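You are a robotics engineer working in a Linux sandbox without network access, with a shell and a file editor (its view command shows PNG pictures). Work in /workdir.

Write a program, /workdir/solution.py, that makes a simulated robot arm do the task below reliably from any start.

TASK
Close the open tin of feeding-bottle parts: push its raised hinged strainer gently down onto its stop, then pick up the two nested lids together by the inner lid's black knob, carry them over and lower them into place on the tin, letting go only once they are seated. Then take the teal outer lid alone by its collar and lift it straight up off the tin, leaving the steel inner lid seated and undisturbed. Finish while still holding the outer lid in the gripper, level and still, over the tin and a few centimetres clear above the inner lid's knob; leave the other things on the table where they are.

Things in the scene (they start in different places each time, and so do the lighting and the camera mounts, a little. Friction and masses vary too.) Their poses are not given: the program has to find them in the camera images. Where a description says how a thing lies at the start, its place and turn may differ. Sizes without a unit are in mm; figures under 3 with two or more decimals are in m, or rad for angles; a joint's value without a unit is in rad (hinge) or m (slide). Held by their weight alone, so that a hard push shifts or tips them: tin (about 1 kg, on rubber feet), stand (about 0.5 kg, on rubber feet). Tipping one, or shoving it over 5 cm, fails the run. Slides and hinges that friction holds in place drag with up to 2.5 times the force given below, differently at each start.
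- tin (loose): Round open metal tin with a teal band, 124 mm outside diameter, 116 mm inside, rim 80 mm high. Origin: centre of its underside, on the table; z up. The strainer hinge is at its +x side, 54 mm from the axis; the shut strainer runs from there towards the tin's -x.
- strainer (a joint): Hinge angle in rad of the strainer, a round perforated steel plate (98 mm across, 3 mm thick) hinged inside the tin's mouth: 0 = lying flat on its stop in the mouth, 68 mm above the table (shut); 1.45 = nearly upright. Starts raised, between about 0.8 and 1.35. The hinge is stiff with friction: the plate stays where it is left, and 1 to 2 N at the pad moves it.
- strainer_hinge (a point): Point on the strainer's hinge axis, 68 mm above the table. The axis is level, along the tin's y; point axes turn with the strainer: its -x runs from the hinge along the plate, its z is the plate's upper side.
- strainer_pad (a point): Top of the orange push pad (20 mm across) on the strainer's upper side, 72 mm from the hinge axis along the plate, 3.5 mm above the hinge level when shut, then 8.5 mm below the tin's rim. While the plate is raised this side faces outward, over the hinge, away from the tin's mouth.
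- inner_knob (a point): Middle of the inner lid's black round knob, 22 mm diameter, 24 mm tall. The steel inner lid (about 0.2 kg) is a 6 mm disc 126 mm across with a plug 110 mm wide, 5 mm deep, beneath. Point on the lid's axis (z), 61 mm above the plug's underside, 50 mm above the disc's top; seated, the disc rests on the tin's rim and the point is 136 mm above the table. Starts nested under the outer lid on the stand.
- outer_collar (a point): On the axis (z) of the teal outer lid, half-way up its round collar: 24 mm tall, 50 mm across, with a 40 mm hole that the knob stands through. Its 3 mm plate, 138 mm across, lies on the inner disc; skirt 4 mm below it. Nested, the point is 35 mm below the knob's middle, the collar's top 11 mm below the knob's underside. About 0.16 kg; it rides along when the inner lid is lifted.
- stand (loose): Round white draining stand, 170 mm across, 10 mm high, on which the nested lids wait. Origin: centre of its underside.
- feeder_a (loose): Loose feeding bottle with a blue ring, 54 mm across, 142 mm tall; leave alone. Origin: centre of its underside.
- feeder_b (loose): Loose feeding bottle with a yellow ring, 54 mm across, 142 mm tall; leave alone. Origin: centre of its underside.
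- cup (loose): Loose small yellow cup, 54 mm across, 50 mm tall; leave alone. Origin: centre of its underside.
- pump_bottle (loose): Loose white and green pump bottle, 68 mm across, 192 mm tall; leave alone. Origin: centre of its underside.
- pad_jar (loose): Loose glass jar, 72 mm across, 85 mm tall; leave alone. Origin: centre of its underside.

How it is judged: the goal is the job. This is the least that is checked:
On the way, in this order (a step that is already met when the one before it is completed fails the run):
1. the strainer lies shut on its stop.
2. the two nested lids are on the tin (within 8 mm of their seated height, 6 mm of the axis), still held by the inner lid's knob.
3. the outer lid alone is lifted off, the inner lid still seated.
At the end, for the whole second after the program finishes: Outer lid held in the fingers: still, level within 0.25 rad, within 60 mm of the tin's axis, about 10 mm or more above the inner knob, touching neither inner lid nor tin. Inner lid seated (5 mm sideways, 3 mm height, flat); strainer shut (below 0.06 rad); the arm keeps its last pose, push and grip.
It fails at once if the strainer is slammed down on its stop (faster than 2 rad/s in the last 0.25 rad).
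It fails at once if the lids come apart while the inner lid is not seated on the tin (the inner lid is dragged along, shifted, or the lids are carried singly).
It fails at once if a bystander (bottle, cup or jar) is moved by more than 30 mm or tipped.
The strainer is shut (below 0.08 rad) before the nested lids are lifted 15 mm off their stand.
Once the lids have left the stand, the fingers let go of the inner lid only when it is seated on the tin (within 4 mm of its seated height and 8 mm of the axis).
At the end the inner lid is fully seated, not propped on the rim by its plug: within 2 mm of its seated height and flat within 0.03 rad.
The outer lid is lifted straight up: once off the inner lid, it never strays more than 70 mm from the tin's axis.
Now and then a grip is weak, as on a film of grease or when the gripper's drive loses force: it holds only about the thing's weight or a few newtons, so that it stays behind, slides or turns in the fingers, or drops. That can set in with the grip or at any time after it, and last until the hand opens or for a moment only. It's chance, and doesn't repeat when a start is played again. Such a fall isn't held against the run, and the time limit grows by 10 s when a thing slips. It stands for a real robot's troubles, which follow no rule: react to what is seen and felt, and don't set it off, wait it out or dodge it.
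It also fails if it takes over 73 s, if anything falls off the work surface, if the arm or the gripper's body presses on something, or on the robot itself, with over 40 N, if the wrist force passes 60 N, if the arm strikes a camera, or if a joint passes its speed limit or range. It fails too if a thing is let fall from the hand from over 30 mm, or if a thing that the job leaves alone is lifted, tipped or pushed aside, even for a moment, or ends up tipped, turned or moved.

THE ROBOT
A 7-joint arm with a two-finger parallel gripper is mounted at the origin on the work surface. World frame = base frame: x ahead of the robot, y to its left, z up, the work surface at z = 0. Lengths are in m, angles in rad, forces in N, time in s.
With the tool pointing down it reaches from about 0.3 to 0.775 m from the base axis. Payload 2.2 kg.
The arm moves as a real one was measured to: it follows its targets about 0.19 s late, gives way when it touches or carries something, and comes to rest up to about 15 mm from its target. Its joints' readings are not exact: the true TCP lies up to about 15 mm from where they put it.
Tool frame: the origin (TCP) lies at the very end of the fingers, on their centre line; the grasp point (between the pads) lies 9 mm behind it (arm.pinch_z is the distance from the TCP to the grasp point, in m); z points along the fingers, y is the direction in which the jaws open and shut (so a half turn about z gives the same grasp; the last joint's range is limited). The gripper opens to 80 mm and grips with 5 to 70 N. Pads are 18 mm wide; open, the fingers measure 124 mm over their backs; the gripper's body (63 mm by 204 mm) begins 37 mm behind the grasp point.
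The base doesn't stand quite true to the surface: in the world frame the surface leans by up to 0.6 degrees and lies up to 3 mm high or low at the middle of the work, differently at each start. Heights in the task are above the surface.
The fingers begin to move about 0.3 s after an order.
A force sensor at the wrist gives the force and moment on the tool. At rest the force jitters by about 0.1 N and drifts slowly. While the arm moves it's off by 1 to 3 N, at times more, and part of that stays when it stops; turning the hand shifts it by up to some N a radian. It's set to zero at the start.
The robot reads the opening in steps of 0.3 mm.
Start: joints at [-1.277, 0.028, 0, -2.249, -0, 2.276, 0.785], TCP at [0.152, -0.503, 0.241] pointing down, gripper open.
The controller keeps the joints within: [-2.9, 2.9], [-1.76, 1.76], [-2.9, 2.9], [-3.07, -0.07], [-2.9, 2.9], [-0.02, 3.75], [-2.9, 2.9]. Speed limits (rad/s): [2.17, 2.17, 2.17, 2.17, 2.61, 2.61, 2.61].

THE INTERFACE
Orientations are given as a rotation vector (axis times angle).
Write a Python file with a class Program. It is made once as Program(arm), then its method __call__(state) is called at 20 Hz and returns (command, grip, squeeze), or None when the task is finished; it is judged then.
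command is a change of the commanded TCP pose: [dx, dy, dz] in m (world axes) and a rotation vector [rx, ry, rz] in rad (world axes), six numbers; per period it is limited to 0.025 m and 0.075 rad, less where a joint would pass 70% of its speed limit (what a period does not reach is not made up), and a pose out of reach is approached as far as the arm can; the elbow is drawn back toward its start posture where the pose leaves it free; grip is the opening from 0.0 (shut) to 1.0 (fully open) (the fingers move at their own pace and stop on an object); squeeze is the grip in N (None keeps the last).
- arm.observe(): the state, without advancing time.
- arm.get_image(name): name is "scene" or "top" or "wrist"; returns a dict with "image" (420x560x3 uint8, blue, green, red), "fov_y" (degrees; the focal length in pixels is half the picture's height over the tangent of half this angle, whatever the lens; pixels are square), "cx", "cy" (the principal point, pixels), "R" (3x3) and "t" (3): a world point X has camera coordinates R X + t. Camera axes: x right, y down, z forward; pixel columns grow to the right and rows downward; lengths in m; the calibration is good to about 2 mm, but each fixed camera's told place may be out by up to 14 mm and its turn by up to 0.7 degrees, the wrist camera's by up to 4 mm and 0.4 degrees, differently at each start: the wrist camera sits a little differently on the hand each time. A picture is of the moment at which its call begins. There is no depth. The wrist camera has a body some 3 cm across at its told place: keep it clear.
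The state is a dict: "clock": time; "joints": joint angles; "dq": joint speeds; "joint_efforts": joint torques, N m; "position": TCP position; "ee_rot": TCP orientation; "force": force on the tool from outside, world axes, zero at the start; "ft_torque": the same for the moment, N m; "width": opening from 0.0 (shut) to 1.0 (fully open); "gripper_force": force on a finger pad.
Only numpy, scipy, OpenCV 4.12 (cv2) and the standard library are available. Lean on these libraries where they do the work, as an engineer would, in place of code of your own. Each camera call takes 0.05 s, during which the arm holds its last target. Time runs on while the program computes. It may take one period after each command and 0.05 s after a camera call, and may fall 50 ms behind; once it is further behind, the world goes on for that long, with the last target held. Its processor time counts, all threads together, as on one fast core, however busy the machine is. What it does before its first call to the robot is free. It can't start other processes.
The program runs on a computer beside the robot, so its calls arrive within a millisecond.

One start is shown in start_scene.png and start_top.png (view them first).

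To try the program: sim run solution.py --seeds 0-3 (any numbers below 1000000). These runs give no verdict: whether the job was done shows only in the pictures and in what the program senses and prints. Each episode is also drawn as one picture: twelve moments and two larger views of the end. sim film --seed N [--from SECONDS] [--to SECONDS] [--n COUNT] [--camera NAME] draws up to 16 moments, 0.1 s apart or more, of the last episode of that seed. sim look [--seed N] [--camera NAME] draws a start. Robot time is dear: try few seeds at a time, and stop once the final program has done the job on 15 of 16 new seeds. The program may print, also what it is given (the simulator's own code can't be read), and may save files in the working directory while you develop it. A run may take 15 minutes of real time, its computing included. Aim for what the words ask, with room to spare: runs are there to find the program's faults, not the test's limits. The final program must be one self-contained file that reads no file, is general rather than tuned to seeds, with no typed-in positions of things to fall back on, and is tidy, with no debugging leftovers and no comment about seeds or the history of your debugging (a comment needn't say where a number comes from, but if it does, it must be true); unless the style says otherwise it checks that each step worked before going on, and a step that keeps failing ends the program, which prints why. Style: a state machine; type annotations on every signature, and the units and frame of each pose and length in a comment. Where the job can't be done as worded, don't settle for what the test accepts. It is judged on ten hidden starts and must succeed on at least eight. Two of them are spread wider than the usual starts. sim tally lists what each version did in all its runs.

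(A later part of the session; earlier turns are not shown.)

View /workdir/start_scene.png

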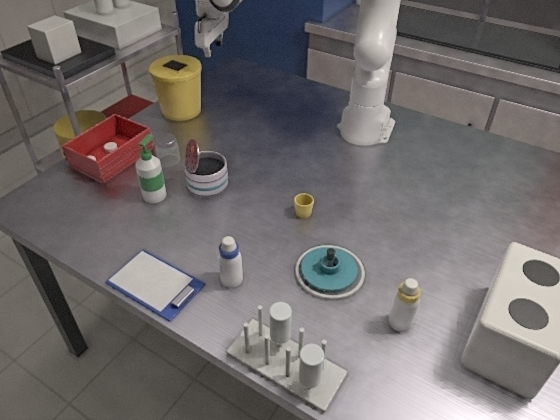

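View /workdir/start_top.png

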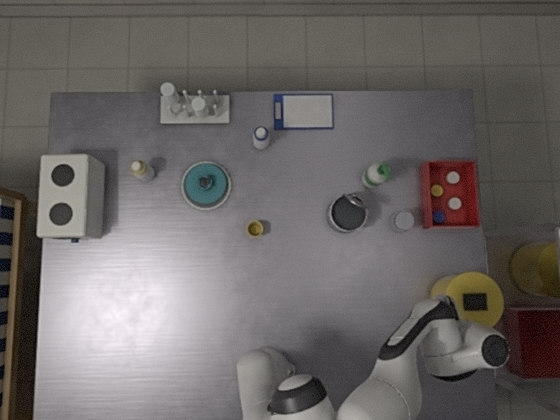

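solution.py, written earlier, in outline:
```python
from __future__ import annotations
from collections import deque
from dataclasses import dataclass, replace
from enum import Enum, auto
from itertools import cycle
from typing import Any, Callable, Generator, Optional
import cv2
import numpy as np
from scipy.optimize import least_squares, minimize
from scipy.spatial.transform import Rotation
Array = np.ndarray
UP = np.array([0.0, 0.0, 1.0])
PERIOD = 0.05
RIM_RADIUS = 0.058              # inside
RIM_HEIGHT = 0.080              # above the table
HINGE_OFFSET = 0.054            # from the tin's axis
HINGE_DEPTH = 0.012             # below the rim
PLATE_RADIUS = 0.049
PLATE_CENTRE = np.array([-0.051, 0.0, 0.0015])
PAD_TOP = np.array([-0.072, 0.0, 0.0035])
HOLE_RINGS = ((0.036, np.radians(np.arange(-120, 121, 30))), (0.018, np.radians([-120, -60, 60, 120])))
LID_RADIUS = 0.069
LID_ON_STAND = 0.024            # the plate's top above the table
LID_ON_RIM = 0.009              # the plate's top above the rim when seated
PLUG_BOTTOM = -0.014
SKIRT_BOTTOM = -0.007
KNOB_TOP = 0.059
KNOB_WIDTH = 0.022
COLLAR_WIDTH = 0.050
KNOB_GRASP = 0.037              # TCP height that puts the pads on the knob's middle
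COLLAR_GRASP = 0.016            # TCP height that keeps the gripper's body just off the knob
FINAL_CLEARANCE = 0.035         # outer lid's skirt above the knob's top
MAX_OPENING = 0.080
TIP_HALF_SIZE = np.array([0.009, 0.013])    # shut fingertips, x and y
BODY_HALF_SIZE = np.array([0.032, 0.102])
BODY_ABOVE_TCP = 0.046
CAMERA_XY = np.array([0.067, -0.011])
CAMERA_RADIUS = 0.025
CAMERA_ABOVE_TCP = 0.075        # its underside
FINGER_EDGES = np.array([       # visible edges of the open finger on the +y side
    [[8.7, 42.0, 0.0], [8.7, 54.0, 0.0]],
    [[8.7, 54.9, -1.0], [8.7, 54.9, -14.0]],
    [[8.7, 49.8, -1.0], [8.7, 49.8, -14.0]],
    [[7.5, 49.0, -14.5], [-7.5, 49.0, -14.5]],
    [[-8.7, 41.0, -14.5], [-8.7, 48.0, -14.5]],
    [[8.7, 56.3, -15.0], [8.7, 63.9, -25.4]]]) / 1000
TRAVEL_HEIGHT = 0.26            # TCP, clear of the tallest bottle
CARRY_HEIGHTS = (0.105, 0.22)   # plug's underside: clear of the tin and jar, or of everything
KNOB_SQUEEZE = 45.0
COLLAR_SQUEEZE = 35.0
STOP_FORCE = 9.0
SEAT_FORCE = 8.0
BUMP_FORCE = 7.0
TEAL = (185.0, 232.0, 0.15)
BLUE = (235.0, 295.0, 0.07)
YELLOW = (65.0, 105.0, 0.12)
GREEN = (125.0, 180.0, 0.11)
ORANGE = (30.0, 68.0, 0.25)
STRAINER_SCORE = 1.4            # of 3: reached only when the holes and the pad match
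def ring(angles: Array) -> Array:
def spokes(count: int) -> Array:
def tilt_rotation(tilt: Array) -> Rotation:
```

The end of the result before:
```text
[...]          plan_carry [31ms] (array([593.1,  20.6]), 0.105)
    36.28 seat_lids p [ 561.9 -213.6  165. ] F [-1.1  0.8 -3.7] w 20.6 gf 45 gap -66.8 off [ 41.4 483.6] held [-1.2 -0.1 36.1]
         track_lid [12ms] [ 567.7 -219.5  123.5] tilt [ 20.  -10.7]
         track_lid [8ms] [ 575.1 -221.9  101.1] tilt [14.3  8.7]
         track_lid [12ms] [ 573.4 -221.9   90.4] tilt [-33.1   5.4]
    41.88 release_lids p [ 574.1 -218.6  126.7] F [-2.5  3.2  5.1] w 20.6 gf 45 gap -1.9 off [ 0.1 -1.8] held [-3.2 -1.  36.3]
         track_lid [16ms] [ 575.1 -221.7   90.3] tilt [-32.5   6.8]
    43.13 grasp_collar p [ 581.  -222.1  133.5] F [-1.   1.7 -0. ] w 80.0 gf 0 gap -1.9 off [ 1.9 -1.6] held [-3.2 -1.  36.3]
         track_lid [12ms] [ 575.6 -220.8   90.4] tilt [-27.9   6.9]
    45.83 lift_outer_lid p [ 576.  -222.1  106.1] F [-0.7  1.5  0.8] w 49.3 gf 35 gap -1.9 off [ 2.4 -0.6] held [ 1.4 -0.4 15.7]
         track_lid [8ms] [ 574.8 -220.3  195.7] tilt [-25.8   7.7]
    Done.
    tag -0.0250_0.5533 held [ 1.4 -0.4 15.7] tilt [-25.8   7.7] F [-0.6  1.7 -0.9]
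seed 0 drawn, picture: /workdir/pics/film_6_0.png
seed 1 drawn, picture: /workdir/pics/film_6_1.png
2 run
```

View /workdir/pics/film_6_0.png

```bash
cd /workdir; cat > dev/lg.py <<'E'
import sys,pickle,numpy as np
sys.path.insert(0,'.')
from solution import *
np.set_printoptions(precision=1,suppress=True,linewidth=220,formatter={'float':lambda x:f'{x:6.1f}'})
log,pics=pickle.load(open(f'data/r_{sys.argv[1]}.pkl','rb'));a,b=float(sys.argv[2]),float(sys.argv[3]);k=int(sys.argv[4])
for cur,st,w,bias,ex in log[::k]:
    if a<=st['clock']<=b:
        e=(Rotation.from_rotvec(st['ee_rot'])*hand_rotation(w).inv()).as_rotvec()
        print(f"{st['clock']:.2f} {cur[:8]} w",w[:3]*1e3,'e',(st['position']-w[:3])*1e3,e[:2]*1e3,'b',bias[:5]*1e3,'F',st['force'],'M',st['ft_torque'][:2]*100,f"{st['width']*80:.1f} {st['gripper_force']:.0f}")
E
python3 dev/lg.py -0.0229_0.5600 8.5 14.5 3; echo; python3 dev/lg.py -0.0229_0.5600 28.8 43 3; python3 dev/lg.py -0.0250_0.5533 21.2 23 1
```

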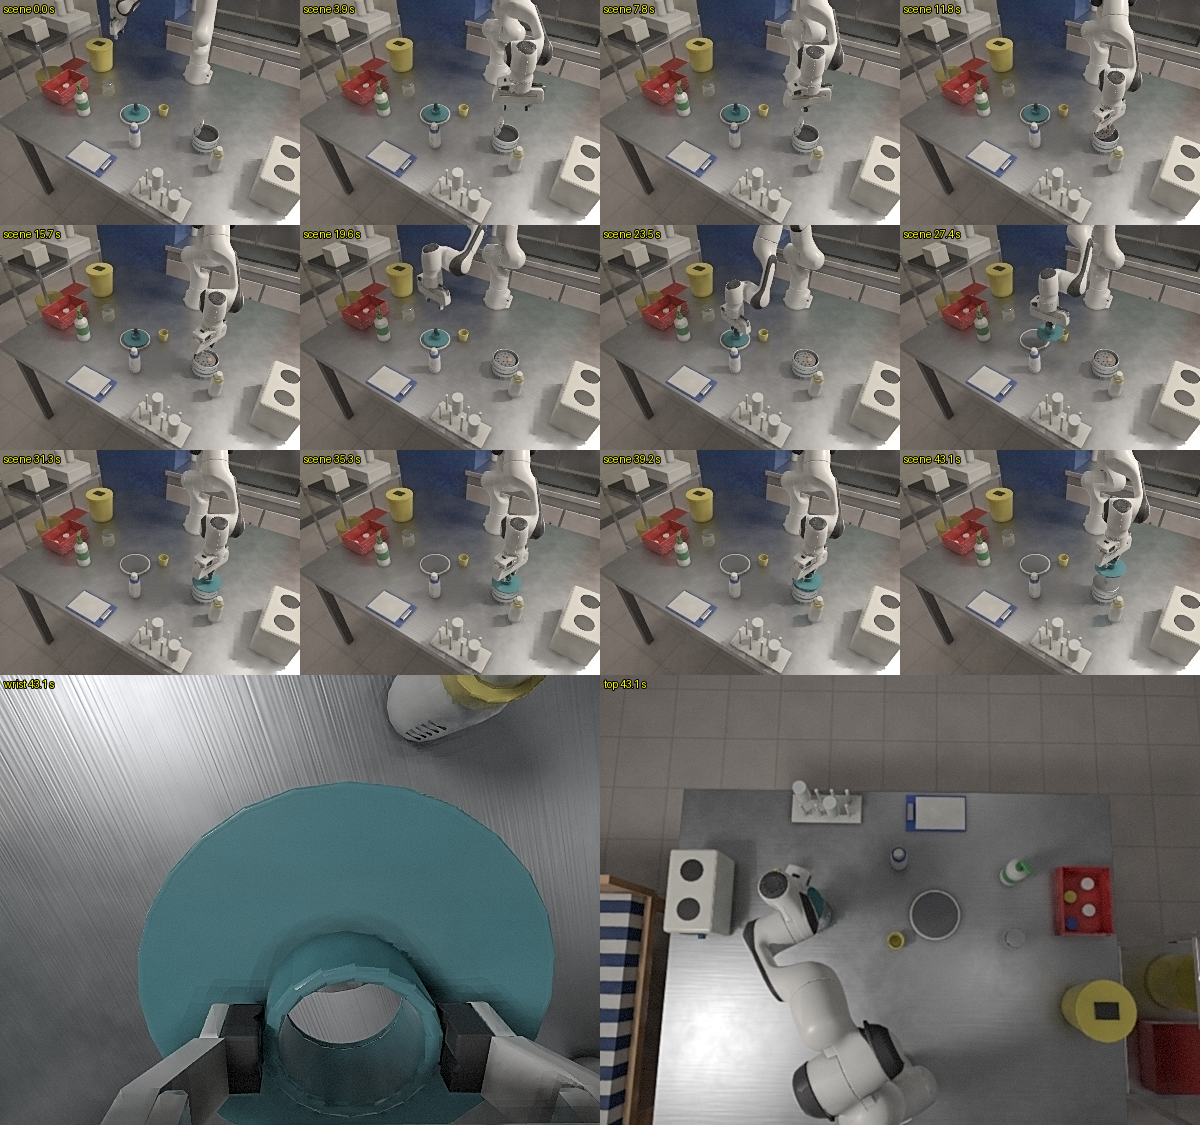

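```text
8.69 shut_str w [ 529.3  238.2  208.4] e [  -3.2    2.2    2.0] [   7.7    1.5] b [  -0.4    0.8   -3.0    8.1   -9.7] F [  -1.4   -2.1    0.1] M [ -10.7    4.3] 0.5 0
8.84 shut_str w [ 532.2  229.9  204.6] e [  -5.6    9.2    4.9] [   7.0    1.8] b [   0.7    0.6   -3.4    5.0  -10.4] F [  -1.4   -1.8    0.0] M [  -7.7    4.5] 0.5 0
8.99 shut_str w [ 537.1  216.1  198.3] e [  -7.9   18.3    9.2] [   5.4    0.8] b [   1.7   -0.3   -4.1    2.5  -10.9] F [  -1.7   -2.0    0.7] M [  -6.8    6.0] 0.5 0
9.14 shut_str w [ 540.2  207.5  187.6] e [  -5.4   16.4   15.2] [   2.6   -0.8] b [   2.4   -1.9   -5.2    1.0  -10.8] F [  -1.1   -1.7    0.5] M [  -7.0    4.8] 0.5 0
9.29 shut_str w [ 540.2  207.5  170.9] e [   0.9    2.9   23.7] [  -0.7   -2.8] b [   1.9   -2.4   -6.7    0.9   -9.9] F [  -0.5   -2.8    0.1] M [ -16.2    0.7] 0.5 0
9.44 shut_str w [ 540.2  207.5  159.0] e [   3.0   -3.1   20.9] [  -0.3   -3.4] b [   0.5   -0.9   -8.5    1.2   -8.5] F [  -1.3   -2.3    1.0] M [ -14.1    2.7] 0.5 0
9.59 shut_str w [ 540.2  207.5  154.2] e [   1.6   -2.8    7.7] [   1.9    0.6] b [  -0.5    0.6   -8.6    0.6   -8.0] F [  -0.7   -2.4    0.0] M [ -12.1    4.6] 0.5 0
9.74 shut_str w [ 539.4  209.3  154.0] e [   0.9   -2.8   -4.6] [   2.6    5.7] b [  -0.7    1.4   -6.7   -0.4   -9.8] F [  -1.4   -2.2   -0.6] M [ -10.1    2.8] 0.5 0
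9.89 shut_str w [ 537.5  213.9  153.3] e [   1.9   -5.3   -6.9] [   1.9    7.0] b [  -0.7    1.6   -4.6   -1.3  -12.7] F [  -1.5   -2.5    0.3] M [ -11.8    3.1] 0.5 0
10.04 shut_str w [ 535.2  219.2  152.1] e [   3.2   -7.1   -5.6] [   1.9    4.8] b [  -0.8    1.9   -2.5   -2.1  -15.0] F [  -1.5   -2.1    0.0] M [ -11.8    3.6] 0.5 0
10.19 shut_str w [ 533.0  224.5  150.5] e [   3.8   -7.2   -3.9] [   1.6    3.0] b [  -1.1    2.1   -0.4   -2.9  -16.5] F [  -1.1   -1.8    0.2] M [ -10.0    2.7] 0.5 0
10.34 shut_str w [ 530.9  229.6  148.1] e [   3.8   -6.6   -1.4] [   1.0    1.9] b [  -1.5    2.0    1.6   -3.4  -17.4] F [  -0.5   -4.1   -1.4] M [ -55.1  -16.3] 0.5 1
10.49 shut_str w [ 528.9  234.3  145.2] e [   4.8   -9.2    1.4] [  -1.1    1.3] b [  -2.2    2.7    2.9   -3.2  -18.1] F [  -0.5   -4.7   -1.5] M [ -61.7  -13.4] 0.5 1
10.64 shut_str w [ 526.9  238.9  141.9] e [   5.3  -10.4    4.6] [  -2.2    0.9] b [  -3.3    4.3    3.1   -2.4  -18.5] F [  -0.1   -5.3   -1.3] M [ -64.1  -19.5] 0.5 1
10.79 shut_str w [ 525.1  243.3  138.2] e [   4.6   -9.0    7.9] [  -2.0   -0.8] b [  -4.2    5.8    2.1   -1.4  -18.5] F [  -0.6   -5.0   -0.8] M [ -62.2  -24.5] 0.5 1
10.94 shut_str w [ 523.4  247.3  134.2] e [   3.1   -6.8   10.5] [  -0.6   -4.0] b [  -4.7    6.5    0.2   -1.0  -17.2] F [   0.4   -4.5   -0.9] M [ -57.5  -29.9] 0.5 1
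11.09 shut_str w [ 521.8  251.1  129.9] e [   2.1   -4.9   11.5] [   0.8   -6.4] b [  -4.8    6.6   -1.9   -1.1  -14.9] F [   0.4   -4.2   -0.0] M [ -48.7  -31.5] 0.5 1
11.24 shut_str w [ 520.4  254.5  125.2] e [   1.4   -3.0   11.7] [   1.8   -6.7] b [  -4.6    6.0   -4.0   -1.8  -12.1] F [  -0.2   -3.0    1.0] M [ -30.9  -18.6] 0.5 1
11.39 shut_str w [ 519.0  257.7  120.4] e [   0.7   -1.3   11.7] [   2.6   -6.7] b [  -4.2    4.9   -6.1   -2.7   -9.3] F [  -0.3   -2.3    2.3] M [  -9.3  -14.3] 0.5 1
11.54 shut_str w [ 517.6  261.1  115.6] e [   0.2   -0.5   11.1] [   3.2   -6.5] b [  -3.6    3.3   -8.2   -4.0   -6.5] F [  -0.3   -1.7    2.4] M [   7.4   -9.7] 0.5 1
11.69 shut_str w [ 516.3  264.3  110.8] e [  -0.3   -0.9    9.8] [   2.4   -4.4] b [  -2.7    1.8   -9.9   -5.1   -4.3] F [  -0.9   -1.6    3.3] M [  12.3   -3.7] 0.5 1
11.84 shut_str w [ 515.0  267.2  105.7] e [  -0.6   -2.2    8.1] [   0.9   -1.6] b [  -1.8    0.7  -10.7   -5.7   -3.2] F [  -1.0   -1.5    2.7] M [  16.5   -1.3] 0.5 1
11.99 shut_str w [ 514.0  269.8  100.5] e [  -0.8   -3.2    6.8] [   0.1    0.0] b [  -0.8    0.4  -10.9   -5.9   -3.1] F [  -0.6   -0.8    2.7] M [  21.5   -2.3] 0.5 1
12.14 shut_str w [ 513.0  272.0   95.0] e [  -0.9   -3.5    6.4] [  -0.2    0.3] b [   0.2    0.4  -10.6   -5.8   -3.2] F [  -0.6   -0.8    2.3] M [  23.2   -3.3] 0.5 1
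12.29 shut_str w [ 512.2  273.9   89.4] e [  -0.8   -3.5    6.5] [  -1.1    1.4] b [   1.0    0.7  -10.2   -5.5   -3.6] F [  -1.3   -0.9    2.3] M [  15.8    3.6] 0.5 1
12.44 shut_str w [ 511.7  275.0   85.6] e [  -0.8   -3.2    4.8] [  -2.4    2.9] b [   1.8    1.1   -9.8   -4.7   -4.6] F [  -1.6   -1.1    2.3] M [   6.8    6.9] 0.5 1
12.59 shut_str w [ 511.6  275.2   84.1] e [  -1.0   -2.4    1.1] [  -3.6    4.1] b [   2.4    1.8   -9.4   -3.3   -6.1] F [  -1.6   -1.5    1.8] M [  -0.6   12.0] 0.5 1
12.74 shut_str w [ 511.6  275.2   82.3] e [  -1.1   -2.0   -0.6] [  -4.9    5.0] b [   2.9    2.5   -9.4   -1.5   -8.1] F [  -2.1   -2.2    2.2] M [  -6.6   22.5] 0.5 1
12.89 shut_str w [ 511.6  275.2   80.5] e [  -1.1   -1.9   -0.5] [  -5.3    4.6] b [   3.3    3.3   -9.4    0.7  -10.2] F [  -3.0   -3.0    4.4] M [ -21.4   42.8] 0.5 2
13.04 shut_str w [ 511.6  275.2   78.7] e [  -1.0   -1.8    1.3] [  -5.7    4.0] b [   3.8    4.0   -9.4    3.1  -12.0] F [  -3.8   -3.4    4.8] M [ -33.7   61.8] 0.5 2
13.19 shut_str w [ 511.6  275.2   76.9] e [  -0.9   -1.8    3.1] [  -6.0    3.5] b [   4.2    4.8   -9.4    5.6  -13.5] F [  -4.5   -3.9    5.5] M [ -46.4   81.7] 0.5 3
13.34 shut_str w [ 511.6  275.2   75.1] e [  -0.9   -1.7    4.8] [  -6.3    3.1] b [   4.2    4.8   -9.4    5.6  -13.5] F [  -5.6   -4.5    6.9] M [ -57.7  101.4] 0.5 3
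13.49 shut_str w [ 511.6  275.2   73.3] e [  -0.9   -1.7    6.6] [  -6.7    2.8] b [   4.2    4.8   -9.4    5.6  -13.5] F [  -6.2   -4.8    8.0] M [ -62.2  113.8] 0.5 4
13.64 shut_str w [ 511.6  275.2   71.5] e [  -0.9   -1.7    8.3] [  -7.2    2.5] b [   4.2    4.8   -9.4    5.6  -13.5] F [  -6.5   -5.3    9.0] M [ -66.2  125.0] 0.5 5
13.79 measure_ w [ 511.6  275.2   78.8] e [  -0.9   -1.7    1.0] [  -7.7    2.1] b [   4.5    5.5  -11.5    8.7  -14.4] F [  -7.1   -5.4   10.0] M [ -71.5  134.6] 0.5 5
13.94 measure_ w [ 511.6  275.2   92.3] e [  -0.9   -1.7  -12.5] [  -7.8    2.0] b [   4.9    6.2  -13.1   12.0  -15.3] F [  -7.2   -5.5   10.1] M [ -75.7  138.3] 0.5 5
14.09 measure_ w [ 511.7  275.1   96.8] e [  -0.7   -1.4  -16.7] [  -7.1    1.6] b [   5.2    6.9  -11.5   15.1  -16.0] F [  -4.5   -4.1    3.0] M [ -47.8   70.2] 0.5 2
14.24 measure_ w [ 512.3  273.8  104.7] e [   2.0    2.1  -21.9] [  -1.2   -5.8] b [   4.6    7.0   -9.4   16.5  -14.7] F [  -1.4   -2.1   -0.0] M [  -8.8    5.4] 0.5 0
14.39 measure_ w [ 513.4  271.1  120.4] e [   4.7    6.9  -33.8] [   4.9  -13.3] b [   2.7    5.7   -7.3   15.3  -10.2] F [  -1.2   -2.2   -0.5] M [ -10.0    5.7] 0.5 0

28.84 carry_li w [ 514.9  268.9  162.7] e [  -6.1  -11.5    3.6] [   3.7    0.5] b [  -3.1    4.0    8.0  -11.3    6.8] F [  -1.9   -1.6   -4.0] M [   4.1    4.7] 20.6 45
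28.99 seat_lid w [ 514.9  268.9  162.7] e [  -8.0    2.2    2.7] [   4.9    1.9] b [  -1.0    1.9    6.7  -13.1    6.3] F [  -1.1   -1.3   -3.5] M [   2.1    3.8] 20.6 45
29.14 seat_lid w [ 514.9  268.9  162.7] e [  -6.8    4.7    1.6] [   4.4    2.2] b [   1.1   -0.2    5.9  -15.2    5.3] F [  -1.1   -1.9   -3.5] M [  -3.7    4.0] 20.6 45
29.29 seat_lid w [ 514.9  268.9  162.7] e [  -3.4    0.5    0.3] [   0.7    1.4] b [   3.0   -1.3    5.6  -16.0    4.6] F [  -1.4   -2.4   -3.8] M [ -10.7    0.8] 20.6 45
29.49 seat_lid w [ 515.0  269.2  160.2] e [   0.2   -4.0    1.8] [  -4.2   -0.8] b [   3.4   -0.5    5.7  -15.1    4.5] F [  -1.2   -2.1   -3.8] M [ -12.1   -1.1] 20.6 45
29.64 seat_lid w [ 515.3  270.5  150.2] e [   0.8   -5.1   11.2] [  -6.4   -2.0] b [   3.0    1.1    5.6  -12.7    5.2] F [  -1.1   -2.0   -3.9] M [  -8.3   -0.0] 20.6 45
29.79 seat_lid w [ 515.5  271.5  142.7] e [  -0.6   -4.9   14.9] [ -10.8    2.5] b [   2.9    2.6    4.1   -8.9    5.1] F [  -1.4   -1.4   -3.2] M [  -4.9   -0.7] 20.6 45
29.94 seat_lid w [ 515.5  271.6  141.9] e [  -3.0   -3.8    7.0] [ -17.4   14.3] b [   3.8    4.1    2.3   -2.5    0.8] F [  -1.3   -1.8   -4.0] M [  -5.6    2.8] 20.6 45
30.09 seat_lid w [ 515.5  271.6  141.9] e [  -2.7   -2.3   -0.7] [ -18.2   16.6] b [   5.0    5.1    2.4    5.2   -6.3] F [  -1.3   -2.2   -4.0] M [  -3.8   -0.3] 20.6 45
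30.24 seat_lid w [ 515.5  271.6  141.9] e [  -0.6   -1.4   -3.6] [ -15.6   10.1] b [   5.6    5.8    3.9   12.2  -11.6] F [  -1.1   -2.1   -4.1] M [  -4.7   -2.4] 20.6 45
30.39 seat_lid w [ 515.5  271.6  141.9] e [   1.4   -0.6   -3.0] [ -10.1    3.5] b [   5.2    6.2    5.4   17.3  -13.9] F [  -0.9   -2.1   -3.9] M [  -6.2   -1.0] 20.6 45
30.54 seat_lid w [ 515.5  271.6  141.9] e [   2.5    0.6   -2.4] [  -4.6    0.1] b [   4.3    6.1    6.5   19.9  -14.3] F [  -1.1   -2.2   -3.5] M [  -8.1    0.6] 20.6 45
30.69 seat_lid w [ 515.5  271.6  141.9] e [   2.7    1.5   -2.3] [  -1.2   -0.4] b [   3.2    5.6    7.4   20.8  -14.2] F [  -1.3   -2.2   -3.6] M [  -8.9    1.7] 20.6 45
30.89 seat_lid w [ 515.5  271.6  141.9] e [   2.4    2.0   -2.5] [   0.3    0.2] b [   2.2    4.8    8.5   20.7  -14.2] F [  -1.4   -2.1   -3.4] M [  -9.0    1.9] 20.6 45
31.04 seat_lid w [ 515.5  271.6  141.9] e [   2.4    2.0   -2.6] [   0.4    0.6] b [   1.2    4.0    9.5   20.6  -14.4] F [  -1.3   -2.2   -3.7] M [  -9.4    1.8] 20.6 45
31.19 seat_lid w [ 515.5  271.6  141.9] e [   2.6    1.9   -2.1] [   0.7    0.1] b [   0.1    3.1   10.5   20.4  -14.6] F [  -1.2   -2.2   -3.7] M [  -8.9    2.4] 20.6 45
31.34 seat_lid w [ 515.5  271.6  141.9] e [   3.1    1.8   -1.0] [   1.6   -1.6] b [  -1.1    2.4   11.1   19.8  -14.2] F [  -1.3   -2.2   -3.5] M [  -9.4    1.3] 20.6 45
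31.49 seat_lid w [ 515.5  271.6  141.9] e [   3.5    1.8    0.2] [   2.3   -3.4] b [  -2.5    1.6   11.1   18.9  -13.0] F [  -1.4   -2.1   -3.5] M [  -9.8    1.5] 20.6 45
31.64 seat_lid w [ 515.5  271.6  140.7] e [   3.4    1.7    2.0] [   2.4   -4.0] b [  -4.0    0.9   11.1   17.9  -11.3] F [  -1.4   -2.0   -3.6] M [  -9.5    1.5] 20.6 45
31.79 seat_lid w [ 515.5  271.6  138.9] e [   2.1    1.1    3.4] [   1.2   -2.3] b [  -5.1    0.3   11.1   17.2  -10.0] F [  -1.2   -1.9   -3.6] M [  -8.9    1.7] 20.6 45
31.94 seat_lid w [ 515.5  271.6  137.1] e [   0.4    0.2    3.7] [  -0.9    1.0] b [  -5.5    0.1   11.1   17.2   -9.9] F [  -1.2   -2.0   -3.8] M [  -9.2    2.0] 20.6 45
32.09 seat_lid w [ 515.5  271.6  135.3] e [  -1.1   -0.6    4.0] [  -2.9    4.2] b [  -5.2    0.3   11.1   18.2  -11.3] F [  -1.2   -2.0   -3.9] M [  -8.5    1.3] 20.6 45
32.24 seat_lid w [ 515.5  271.6  133.5] e [  -1.7   -1.0    4.8] [  -3.1    4.1] b [  -4.6    0.6   11.1   19.6  -13.1] F [  -1.3   -2.0   -3.8] M [  -7.8    1.1] 20.6 45
32.39 seat_lid w [ 515.5  271.6  131.7] e [  -1.8   -1.1    5.8] [  -1.9    2.0] b [  -3.8    1.1   11.1   20.5  -14.3] F [  -1.2   -1.8   -3.4] M [  -8.4    1.3] 20.6 45
32.54 seat_lid w [ 515.5  271.6  129.9] e [  -1.9   -1.1    7.1] [  -0.9   -0.0] b [  -3.1    1.6   11.1   21.0  -14.6] F [  -1.4   -1.9   -3.5] M [  -9.0    1.7] 20.6 45
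32.69 seat_lid w [ 515.5  271.6  128.1] e [  -1.9   -1.2    8.5] [  -0.2   -1.3] b [  -2.3    2.0   11.1   21.2  -14.2] F [  -1.6   -2.2   -3.5] M [  -9.2    2.6] 20.6 45
32.84 seat_lid w [ 515.5  271.6  126.3] e [  -2.0   -1.2    9.9] [   0.1   -1.9] b [  -1.4    2.5   11.1   21.2  -13.4] F [  -1.3   -2.1   -3.6] M [  -9.3    3.7] 20.6 45
32.99 seat_lid w [ 515.5  271.6  124.5] e [  -1.9   -1.1   10.9] [   0.4   -2.0] b [  -0.6    3.0   11.1   21.0  -12.6] F [  -1.3   -2.2   -3.4] M [  -8.7    2.8] 20.6 45
33.14 seat_lid w [ 515.5  271.6  122.7] e [  -2.0   -1.1   10.8] [   0.4   -1.4] b [   0.2    3.5   11.1   20.9  -11.9] F [  -0.9   -1.8   -3.5] M [  -6.9    0.3] 20.6 45
33.29 seat_lid w [ 515.5  271.6  120.9] e [  -1.8   -1.0   10.7] [   0.9   -1.8] b [   1.0    3.9   11.1   20.5  -11.2] F [  -0.9   -1.7   -3.4] M [  -6.7   -4.6] 20.6 45
33.44 seat_lid w [ 515.5  271.6  119.1] e [  -1.6   -0.8   12.0] [   1.0   -3.0] b [   1.7    4.2   11.1   20.1  -10.1] F [  -1.5   -1.9   -1.2] M [ -16.8    3.4] 20.6 45
33.59 seat_lid w [ 515.5  271.6  117.3] e [  -1.6   -0.7   13.7] [   0.7   -3.1] b [   2.3    4.5   11.1   19.7   -8.8] F [  -1.6   -1.9   -0.7] M [ -18.1    4.7] 20.6 45
33.74 seat_lid w [ 515.5  271.6  115.5] e [  -1.6   -0.6   15.4] [   0.9   -3.5] b [   3.0    4.8   11.1   19.4   -7.4] F [  -2.1   -2.3   -0.2] M [ -21.5    5.1] 20.6 45
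33.89 seat_lid w [ 515.5  271.6  113.7] e [  -1.3   -0.5   17.1] [   1.0   -3.9] b [   3.6    5.1   11.1   19.0   -5.8] F [  -2.1   -2.4    1.2] M [ -24.9    6.0] 20.6 45
34.04 seat_lid w [ 515.5  271.6  111.9] e [  -0.5   -0.2   18.8] [   1.4   -4.5] b [   3.8    5.1   11.1   18.8   -5.2] F [  -2.2   -2.5    2.2] M [ -29.3    7.8] 20.6 45
34.19 seat_lid w [ 515.5  271.6  110.1] e [   0.3    0.1   20.6] [   1.9   -5.1] b [   3.8    5.1   11.1   18.8   -5.2] F [  -2.6   -2.6    3.0] M [ -30.6   12.8] 20.6 45
34.34 seat_lid w [ 515.5  271.6  108.3] e [   0.7    0.2   22.3] [   2.2   -5.6] b [   3.8    5.1   11.1   18.8   -5.2] F [  -2.5   -2.6    4.1] M [ -34.4   19.2] 20.6 45
34.49 seat_lid w [ 515.5  271.6  107.1] e [   0.9    0.3   23.5] [   2.6   -6.4] b [   3.8    5.1   11.1   18.8   -5.2] F [  -2.7   -2.7    5.1] M [ -36.3   25.7] 20.6 45
34.64 release_ w [ 516.5  271.9  130.6] e [   0.0    0.0    0.0] [   3.0   -6.9] b [   3.8    5.1   11.1   18.8   -5.2] F [  -3.1   -3.1    5.8] M [ -38.9   32.2] 20.6 45
34.84 release_ w [ 516.5  271.9  130.6] e [   0.7    0.3    0.7] [   4.1   -8.3] b [   3.8    5.1   11.1   18.8   -5.2] F [  -3.8   -3.3   -2.1] M [ -45.4   64.2] 20.6 45
34.99 release_ w [ 516.5  271.9  130.6] e [   0.9    0.4    0.8] [   5.6   -7.8] b [   3.8    5.1   11.1   18.8   -5.2] F [  -4.0   -3.5   -2.6] M [ -48.6   72.7] 20.6 45
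35.14 release_ w [ 516.5  271.9  130.6] e [   3.7    2.1    3.6] [   9.1  -13.7] b [   3.8    5.1   11.1   18.8   -5.2] F [  -0.8   -2.5   -0.1] M [ -10.6    5.3] 31.4 0
35.29 release_ w [ 516.5  271.9  130.6] e [   7.0    3.7    6.7] [  13.0  -20.7] b [   3.8    5.1   11.1   18.8   -5.2] F [  -1.6   -2.1    0.3] M [ -11.1    5.1] 46.3 0
35.44 release_ w [ 516.5  271.9  130.6] e [   7.4    3.8    7.1] [  13.4  -21.6] b [   3.8    5.1   11.1   18.8   -5.2] F [  -1.4   -2.3   -0.1] M [ -12.6    7.9] 61.1 0
35.59 release_ w [ 516.5  271.9  130.6] e [   7.4    3.8    7.1] [  13.3  -21.6] b [   3.8    5.1   11.1   18.8   -5.2] F [  -1.5   -2.3   -0.1] M [ -12.0    7.8] 75.9 0
35.74 release_ w [ 516.5  271.9  130.6] e [   7.4    3.8    7.1] [  13.3  -21.6] b [   3.8    5.1   11.1   18.8   -5.2] F [  -1.4   -2.5   -0.4] M [ -12.3    8.0] 79.7 0
35.89 grasp_co w [ 516.5  271.9  130.1] e [   7.4    3.9    7.6] [  13.2  -21.6] b [   3.1    4.6   10.4   17.0   -2.4] F [  -1.3   -2.2   -0.1] M [ -11.8    8.3] 80.0 0
36.09 grasp_co w [ 516.5  271.2  125.8] e [   7.4    4.5   11.9] [  13.1  -21.6] b [   1.0    3.0    8.3   11.4    6.0] F [  -1.4   -2.1   -0.0] M [ -11.5    7.8] 80.0 0
36.24 grasp_co w [ 516.4  269.9  117.7] e [   7.2    5.1   19.6] [  11.3  -19.6] b [  -1.1    1.4    6.2    6.3   14.3] F [  -1.4   -2.2    0.2] M [ -10.0    6.5] 80.0 0
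36.39 grasp_co w [ 516.4  269.0  112.0] e [   5.3    3.6   20.8] [   6.4  -11.8] b [  -3.2    0.2    4.1    2.8   20.7] F [  -1.4   -2.0    0.2] M [  -9.4    4.5] 80.0 0
36.54 grasp_co w [ 516.4  268.7  110.6] e [   1.9    0.4   13.2] [  -1.8    2.9] b [  -4.5   -0.1    2.0    2.4   21.6] F [  -0.9   -2.3   -0.1] M [ -10.1    4.4] 80.0 0
36.69 grasp_co w [ 516.4  268.7  110.6] e [  -0.6   -1.5    5.9] [  -7.8   14.4] b [  -4.5    0.5   -0.1    5.0   16.9] F [  -1.2   -1.8   -0.6] M [  -9.2    3.4] 80.0 0
36.84 grasp_co w [ 516.4  268.7  110.6] e [  -1.7   -1.8    3.0] [ -10.0   19.0] b [  -3.9    1.3   -1.4    9.0    9.4] F [  -1.2   -2.3    0.1] M [  -8.5    1.4] 80.0 0
36.99 grasp_co w [ 516.4  268.7  110.6] e [  -1.7   -1.1    2.4] [  -8.5   16.9] b [  -3.2    1.9   -2.4   12.9    1.7] F [  -0.9   -2.0    0.2] M [  -7.7    0.3] 80.0 0
37.14 grasp_co w [ 516.4  268.7  110.6] e [  -1.0   -0.2    1.8] [  -4.5    9.8] b [  -2.7    2.1   -3.3   15.4   -3.5] F [  -1.3   -2.2    0.4] M [  -9.2    2.0] 80.0 0
37.29 grasp_co w [ 516.4  268.7  110.6] e [  -0.5    0.1    0.8] [  -1.4    4.0] b [  -2.4    2.1   -3.7   16.3   -5.9] F [  -1.2   -2.3    0.2] M [  -9.5    3.6] 80.0 0
37.44 grasp_co w [ 516.4  268.7  110.6] e [  -0.2    0.1   -0.0] [   0.2    0.6] b [  -2.3    2.0   -3.8   16.4   -6.5] F [  -1.7   -2.4    1.4] M [ -10.4   11.2] 80.0 0
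37.59 grasp_co w [ 516.4  268.7  110.6] e [   0.1    0.2    0.0] [   0.9   -0.9] b [  -2.3    2.0   -3.8   16.4   -6.5] F [  -1.1   -2.4    0.5] M [  -9.5    4.6] 80.0 0
37.74 grasp_co w [ 516.4  268.7  110.6] e [   0.1    0.1    0.0] [   0.9   -1.2] b [  -2.3    2.0   -3.8   16.4   -6.5] F [  -1.4   -2.4    0.5] M [  -9.7    5.6] 80.0 0
37.89 grasp_co w [ 516.4  268.7  110.6] e [   0.1    0.1    0.0] [   0.9   -1.2] b [  -2.3    2.0   -3.8   16.4   -6.5] F [  -1.1   -2.3    0.5] M [ -10.1    5.4] 73.9 0
38.04 grasp_co w [ 516.4  268.7  110.6] e [   0.1    0.1    0.0] [   0.9   -1.2] b [  -2.3    2.0   -3.8   16.4   -6.5] F [  -1.4   -2.3    0.6] M [ -10.3    5.9] 59.3 0
38.19 grasp_co w [ 516.4  268.7  110.6] e [   0.2    0.2    0.0] [   1.0   -1.4] b [  -2.3    2.0   -3.8   16.4   -6.5] F [  -1.2   -2.7    0.7] M [ -10.9   11.4] 49.5 35
38.39 lift_out w [ 516.4  268.7  112.0] e [   0.2    0.2   -1.5] [   1.0   -1.4] b [  -2.3    1.9   -3.8   16.1   -6.2] F [  -1.2   -2.5    0.7] M [ -10.5   11.2] 49.5 35
38.54 lift_out w [ 516.4  268.7  117.9] e [   0.2    0.2   -7.3] [   1.0   -1.4] b [  -2.4    1.9   -3.5   15.7   -5.6] F [  -1.1   -2.6    0.8] M [ -10.4   12.2] 49.5 35
38.69 lift_out w [ 516.4  268.7  126.6] e [   0.2    0.2  -16.0] [   1.0   -1.5] b [  -2.4    1.8   -1.9   15.3   -5.0] F [  -1.1   -2.4   -0.8] M [  -9.0    6.3] 49.5 35
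38.84 lift_out w [ 516.4  268.7  135.4] e [   0.7    0.4  -23.3] [   2.0   -3.9] b [  -2.6    1.7    0.2   14.7   -3.9] F [  -1.5   -2.4   -2.1] M [ -12.2    6.3] 49.5 35
38.99 lift_out w [ 516.4  268.7  144.1] e [   3.0    1.4  -24.8] [   6.8  -14.2] b [  -3.5    1.3    2.3   12.6    0.5] F [  -1.2   -1.5   -1.8] M [  -7.6    2.5] 49.5 35
39.14 lift_out w [ 516.4  268.7  152.9] e [   3.2    1.4  -22.7] [   7.0  -16.0] b [  -4.9    0.7    4.4    9.5    7.3] F [  -1.3   -1.7   -1.9] M [  -9.8    5.4] 49.5 35
39.29 lift_out w [ 516.4  268.7  161.7] e [   1.6    0.6  -19.7] [   4.0  -11.2] b [  -5.8    0.3    6.5    7.3   12.8] F [  -1.3   -2.2   -1.8] M [ -10.5    4.8] 49.5 35
39.44 lift_out w [ 516.4  268.7  170.4] e [  -0.2   -0.3  -17.0] [   0.9   -5.9] b [  -6.0    0.3    8.6    6.5   16.0] F [  -1.5   -2.2   -1.3] M [ -11.7    5.3] 49.5 35
39.59 lift_out w [ 516.4  268.7  179.2] e [  -1.1   -0.7  -14.7] [  -1.1   -2.0] b [  -5.7    0.5   10.1    6.8   17.3] F [  -1.2   -2.0   -1.5] M [  -9.4    4.4] 49.5 35
39.74 lift_out w [ 516.4  268.7  187.9] e [  -1.1   -0.7  -12.7] [  -1.8   -0.2] b [  -5.2    0.8   10.8    7.5   17.6] F [  -1.2   -2.3   -1.7] M [  -9.7    4.1] 49.5 35
39.89 lift_out w [ 516.4  268.7  196.7] e [  -0.6   -0.5  -11.5] [  -1.6    0.3] b [  -4.9    1.0   10.9    8.2   17.5] F [  -1.2   -2.3   -1.4] M [  -9.9    3.0] 49.5 35
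40.04 lift_out w [ 516.4  268.7  205.4] e [  -0.1   -0.2  -11.1] [  -1.2    0.2] b [  -4.8    1.2   10.6    8.7   17.4] F [  -1.5   -1.8   -1.8] M [  -9.9    1.6] 49.5 35
40.19 lift_out w [ 516.4  268.7  211.3] e [   0.2   -0.0   -8.5] [  -1.0    0.1] b [  -4.8    1.2   10.4    9.2   17.4] F [  -0.9   -2.1   -1.4] M [  -9.8    2.9] 49.5 35
40.34 lift_out w [ 516.4  268.7  212.7] e [   0.3    0.1   -2.4] [  -0.4   -0.5] b [  -4.9    1.2    9.9    9.4   17.4] F [  -1.2   -2.2   -1.5] M [ -10.2    2.5] 49.5 35
40.49 lift_out w [ 516.4  268.7  212.7] e [   0.2    0.1    1.9] [   0.5   -1.7] b [  -5.0    1.1    8.8    9.4   18.0] F [  -1.1   -2.0   -1.5] M [  -9.1    3.5] 49.5 35
40.64 lift_out w [ 516.4  268.7  212.7] e [   0.1    0.1    2.4] [   0.6   -1.6] b [  -5.1    1.1    7.5    9.1   18.7] F [  -1.3   -1.8   -1.6] M [  -9.3    3.7] 49.5 35
40.79 lift_out w [ 516.4  268.7  212.7] e [   0.0    0.0    2.4] [   0.6   -1.3] b [  -5.1    1.0    6.4    8.8   19.3] F [  -1.3   -1.7   -1.4] M [  -9.1    3.2] 49.5 35
40.94 lift_out w [ 516.4  268.7  212.7] e [   0.0   -0.0    2.4] [   0.5   -1.1] b [  -5.1    1.0    5.4    8.6   19.8] F [  -1.4   -1.8   -1.6] M [  -9.5    3.0] 49.5 35
41.09 lift_out w [ 516.4  268.7  212.7] e [   0.0   -0.0    2.4] [   0.5   -1.0] b [  -5.1    1.0    4.4    8.4   20.2] F [  -1.4   -2.2   -1.4] M [  -9.1    3.3] 49.5 35
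41.24 lift_out w [ 516.4  268.7  212.7] e [   0.0   -0.0    2.4] [   0.5   -1.0] b [  -5.1    1.1    3.4    8.1   20.6] F [  -1.3   -1.7   -1.5] M [  -9.1    3.3] 49.5 35
41.44 lift_out w [ 516.4  268.7  212.7] e [  -0.0   -0.0    2.2] [   0.4   -0.7] b [  -5.1    1.1    3.1    8.1   20.8] F [  -1.3   -1.6   -1.6] M [  -9.5    3.3] 49.5 35
41.59 lift_out w [ 516.4  268.7  212.7] e [  -0.1   -0.1    1.7] [   0.0    0.0] b [  -5.1    1.1    3.1    8.1   20.8] F [  -1.4   -1.9   -1.7] M [  -9.8    3.7] 49.5 35
41.74 lift_out w [ 516.4  268.7  212.7] e [  -0.2   -0.1    1.5] [  -0.1    0.3] b [  -5.1    1.1    3.1    8.1   20.8] F [  -1.3   -1.7   -1.7] M [  -8.5    2.6] 49.5 35
21.23 grasp_kn w [ 608.6  260.2   61.7] e [   1.0    0.4   -1.0] [   2.9   -6.5] b [   1.4    3.1   -3.0    5.1   10.4] F [  -1.0    1.4    0.1] M [  -4.1    0.7] 29.4 0
21.28 grasp_kn w [ 608.6  260.2   61.7] e [   1.0    0.4   -1.0] [   2.8   -6.5] b [   1.4    3.1   -3.0    5.1   10.4] F [  -0.9    1.2    0.2] M [  -4.8   -0.3] 24.6 0
21.33 grasp_kn w [ 608.6  260.2   61.7] e [   0.9    0.4   -1.0] [   2.7   -6.1] b [   1.4    3.1   -3.0    5.1   10.4] F [  -1.0    1.2   -0.8] M [ -10.4    9.5] 20.6 45
21.38 grasp_kn w [ 608.6  260.2   61.7] e [   1.0    0.4   -1.0] [   2.7   -6.1] b [   1.4    3.1   -3.0    5.1   10.4] F [  -1.5    0.9    0.6] M [ -11.6   18.0] 20.6 45
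21.43 grasp_kn w [ 608.6  260.2   61.7] e [   0.9    0.4   -1.0] [   2.7   -6.1] b [   1.4    3.1   -3.0    5.1   10.4] F [  -1.8    1.1    1.0] M [ -11.7   20.3] 20.6 45
21.48 carry_li w [ 608.6  260.2   62.6] e [   0.9    0.4   -1.9] [   2.7   -6.1] b [   1.3    3.0   -2.9    4.7   11.3] F [  -1.7    1.1    1.0] M [ -12.7   21.0] 20.6 45
21.58 carry_li w [ 608.6  260.2   64.3] e [   0.9    0.4   -3.7] [   2.7   -6.1] b [   1.2    2.9   -2.8    4.3   12.1] F [  -1.4    1.0    0.5] M [  -9.2   12.3] 20.9 31
21.63 carry_li w [ 608.6  260.2   67.0] e [   0.9    0.4   -6.3] [   2.7   -6.1] b [   1.0    2.9   -2.6    3.9   12.9] F [  -1.3    0.9    1.0] M [  -9.3   12.8] 20.9 30
21.68 carry_li w [ 608.6  260.2   70.4] e [   1.0    0.4   -9.7] [   2.7   -6.1] b [   0.9    2.8   -2.3    3.5   13.8] F [  -1.8    0.9    0.9] M [ -13.1   20.0] 20.9 30
21.73 carry_li w [ 608.6  260.2   74.8] e [   1.0    0.4  -14.1] [   2.6   -6.0] b [   0.8    2.8   -1.8    3.2   14.6] F [  -1.4    0.9   -0.3] M [  -9.0   10.2] 20.9 30
21.78 carry_li w [ 608.6  260.2   80.0] e [   1.0    0.4  -19.2] [   2.5   -5.6] b [   0.6    2.7   -1.1    2.8   15.4] F [  -0.7    1.5   -2.8] M [  -3.5   -5.9] 20.9 30
21.83 carry_li w [ 608.6  260.2   86.1] e [   0.9    0.4  -25.2] [   2.0   -4.6] b [   0.5    2.6   -0.4    2.6   16.1] F [  -0.9    1.4   -2.5] M [  -4.4   -3.7] 20.9 30
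21.88 carry_li w [ 608.6  260.2   93.1] e [   1.0    0.4  -31.7] [   1.1   -2.8] b [   0.4    2.6    0.3    2.4   16.5] F [  -1.5    1.2   -3.0] M [  -8.3    6.1] 20.9 30
21.93 carry_li w [ 608.6  260.2  100.1] e [   1.2    0.5  -37.5] [   0.2   -0.7] b [   0.2    2.5    1.0    2.4   16.6] F [  -1.5    1.4   -3.7] M [  -6.7    3.9] 20.9 30
21.98 carry_li w [ 608.6  260.2  107.0] e [   1.6    0.7  -42.2] [  -0.7    1.0] b [   0.1    2.5    1.2    2.4   16.5] F [  -1.7    1.1   -3.9] M [  -6.6    0.8] 20.9 30
22.03 carry_li w [ 608.6  260.2  114.0] e [   2.2    0.9  -45.4] [  -1.5    2.3] b [   0.1    2.5    1.3    2.4   16.5] F [  -1.4    1.6   -4.0] M [  -6.2    2.4] 20.9 30
22.08 carry_li w [ 608.6  260.2  121.0] e [   2.9    1.2  -47.0] [  -2.0    3.1] b [  -0.0    2.4    1.5    2.5   16.4] F [  -0.9    1.6   -3.6] M [  -4.4   -3.5] 20.9 30
22.13 carry_li w [ 608.6  260.2  127.9] e [   3.6    1.4  -47.2] [  -2.4    3.4] b [  -0.1    2.4    1.6    2.6   16.3] F [  -1.0    1.7   -3.4] M [  -6.4    3.9] 20.6 30
22.18 carry_li w [ 608.6  260.2  134.9] e [   4.4    1.7  -46.2] [  -2.5    3.1] b [  -0.3    2.3    1.8    2.6   16.2] F [  -0.9    2.0   -0.8] M [  -1.2   -4.3] 16.3 0
22.23 carry_li w [ 608.6  260.2  107.5] e [   5.4    2.1   -9.6] [  -1.9    0.9] b [  -0.4    2.3    1.9    2.7   16.1] F [  -0.2    1.6   -0.2] M [  -3.1   -2.7] 6.8 0
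22.28 carry_li w [ 608.6  260.2  107.5] e [   6.3    2.4    0.2] [  -1.2   -1.1] b [  -0.6    2.2    2.1    2.7   16.2] F [  -0.5    1.5    0.6] M [  -3.5   -2.3] 2.5 0
22.33 carry_li w [ 608.6  260.2  107.5] e [   6.8    2.6    9.3] [  -0.6   -3.0] b [  -1.3    1.8    2.0    2.8   16.6] F [  -1.3    1.4    2.4] M [  -6.5    5.1] 0.8 0
22.38 carry_li w [ 608.6  260.2  107.5] e [   7.6    3.2   15.5] [   1.7   -7.4] b [  -2.0    1.4    1.3    2.6   17.6] F [  -0.9    1.3    3.1] M [  -1.4   -3.4] 0.5 0
22.43 carry_li w [ 608.6  260.2  107.5] e [   7.9    3.4   17.1] [   2.8   -9.2] b [  -2.7    0.9    0.6    2.2   18.9] F [  -0.8    1.5    2.3] M [  -1.4   -4.7] 0.5 0
22.48 carry_li w [ 608.6  260.2  107.5] e [   6.8    3.0   15.5] [   1.6   -6.2] b [  -3.4    0.5   -0.1    2.0   19.8] F [  -0.6    1.4    1.1] M [  -2.1   -2.6] 0.5 0
22.53 carry_li w [ 608.6  260.2  107.5] e [   4.9    2.2   12.4] [  -0.9   -0.8] b [  -4.0    0.2   -0.8    2.1   19.9] F [  -1.1    1.7    0.4] M [  -3.9   -0.3] 0.5 0
22.58 carry_li w [ 608.6  260.2  107.5] e [   2.9    1.2    9.1] [  -3.5    5.0] b [  -4.4    0.0   -1.5    2.6   19.2] F [  -0.6    1.9    0.4] M [  -3.8    0.4] 2.5 0
22.63 carry_li w [ 608.6  260.2  107.5] e [   1.3    0.3    6.0] [  -5.9   10.2] b [  -4.6   -0.0   -2.2    3.4   17.8] F [  -1.4    1.1    0.0] M [  -4.0   -0.2] 6.5 0
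22.68 carry_li w [ 608.6  260.2  107.5] e [  -0.0   -0.5    3.6] [  -7.7   14.5] b [  -4.6    0.0   -2.6    4.5   15.8] F [  -0.9    1.2    0.1] M [  -3.8   -1.3] 11.3 0
22.73 carry_li w [ 608.6  260.2  107.5] e [  -1.0   -1.1    1.8] [  -8.9   17.6] b [  -4.5    0.2   -2.8    5.7   13.3] F [  -1.0    1.0   -0.3] M [  -3.4   -2.0] 16.1 0
22.78 carry_li w [ 608.6  260.2  107.5] e [  -1.8   -1.5    0.7] [  -9.7   19.7] b [  -4.2    0.4   -2.9    7.1   10.5] F [  -0.9    1.5    0.1] M [  -2.6   -2.4] 21.1 0
22.83 carry_li w [ 608.6  260.2  107.5] e [  -2.3   -1.8    0.1] [ -10.0   20.9] b [  -3.9    0.6   -2.8    8.5    7.7] F [  -1.0    1.4    0.1] M [  -2.8   -1.0] 25.9 0
22.88 carry_li w [ 608.6  260.2  107.5] e [  -2.4   -1.8   -0.2] [  -9.5   20.5] b [  -3.6    0.9   -2.8    9.8    4.9] F [  -0.9    1.7    0.1] M [  -4.1   -2.8] 30.9 0
22.93 carry_li w [ 608.6  260.2  107.5] e [  -2.2   -1.6   -0.3] [  -8.6   18.9] b [  -3.3    1.1   -2.7   11.0    2.3] F [  -0.7    1.7    0.3] M [  -3.1   -2.4] 36.0 0
22.98 carry_li w [ 608.6  260.2  107.5] e [  -1.9   -1.4   -0.4] [  -7.3   16.7] b [  -3.0    1.3   -2.7   12.0   -0.1] F [  -0.8    1.5    0.5] M [  -2.6   -2.6] 40.7 0
```

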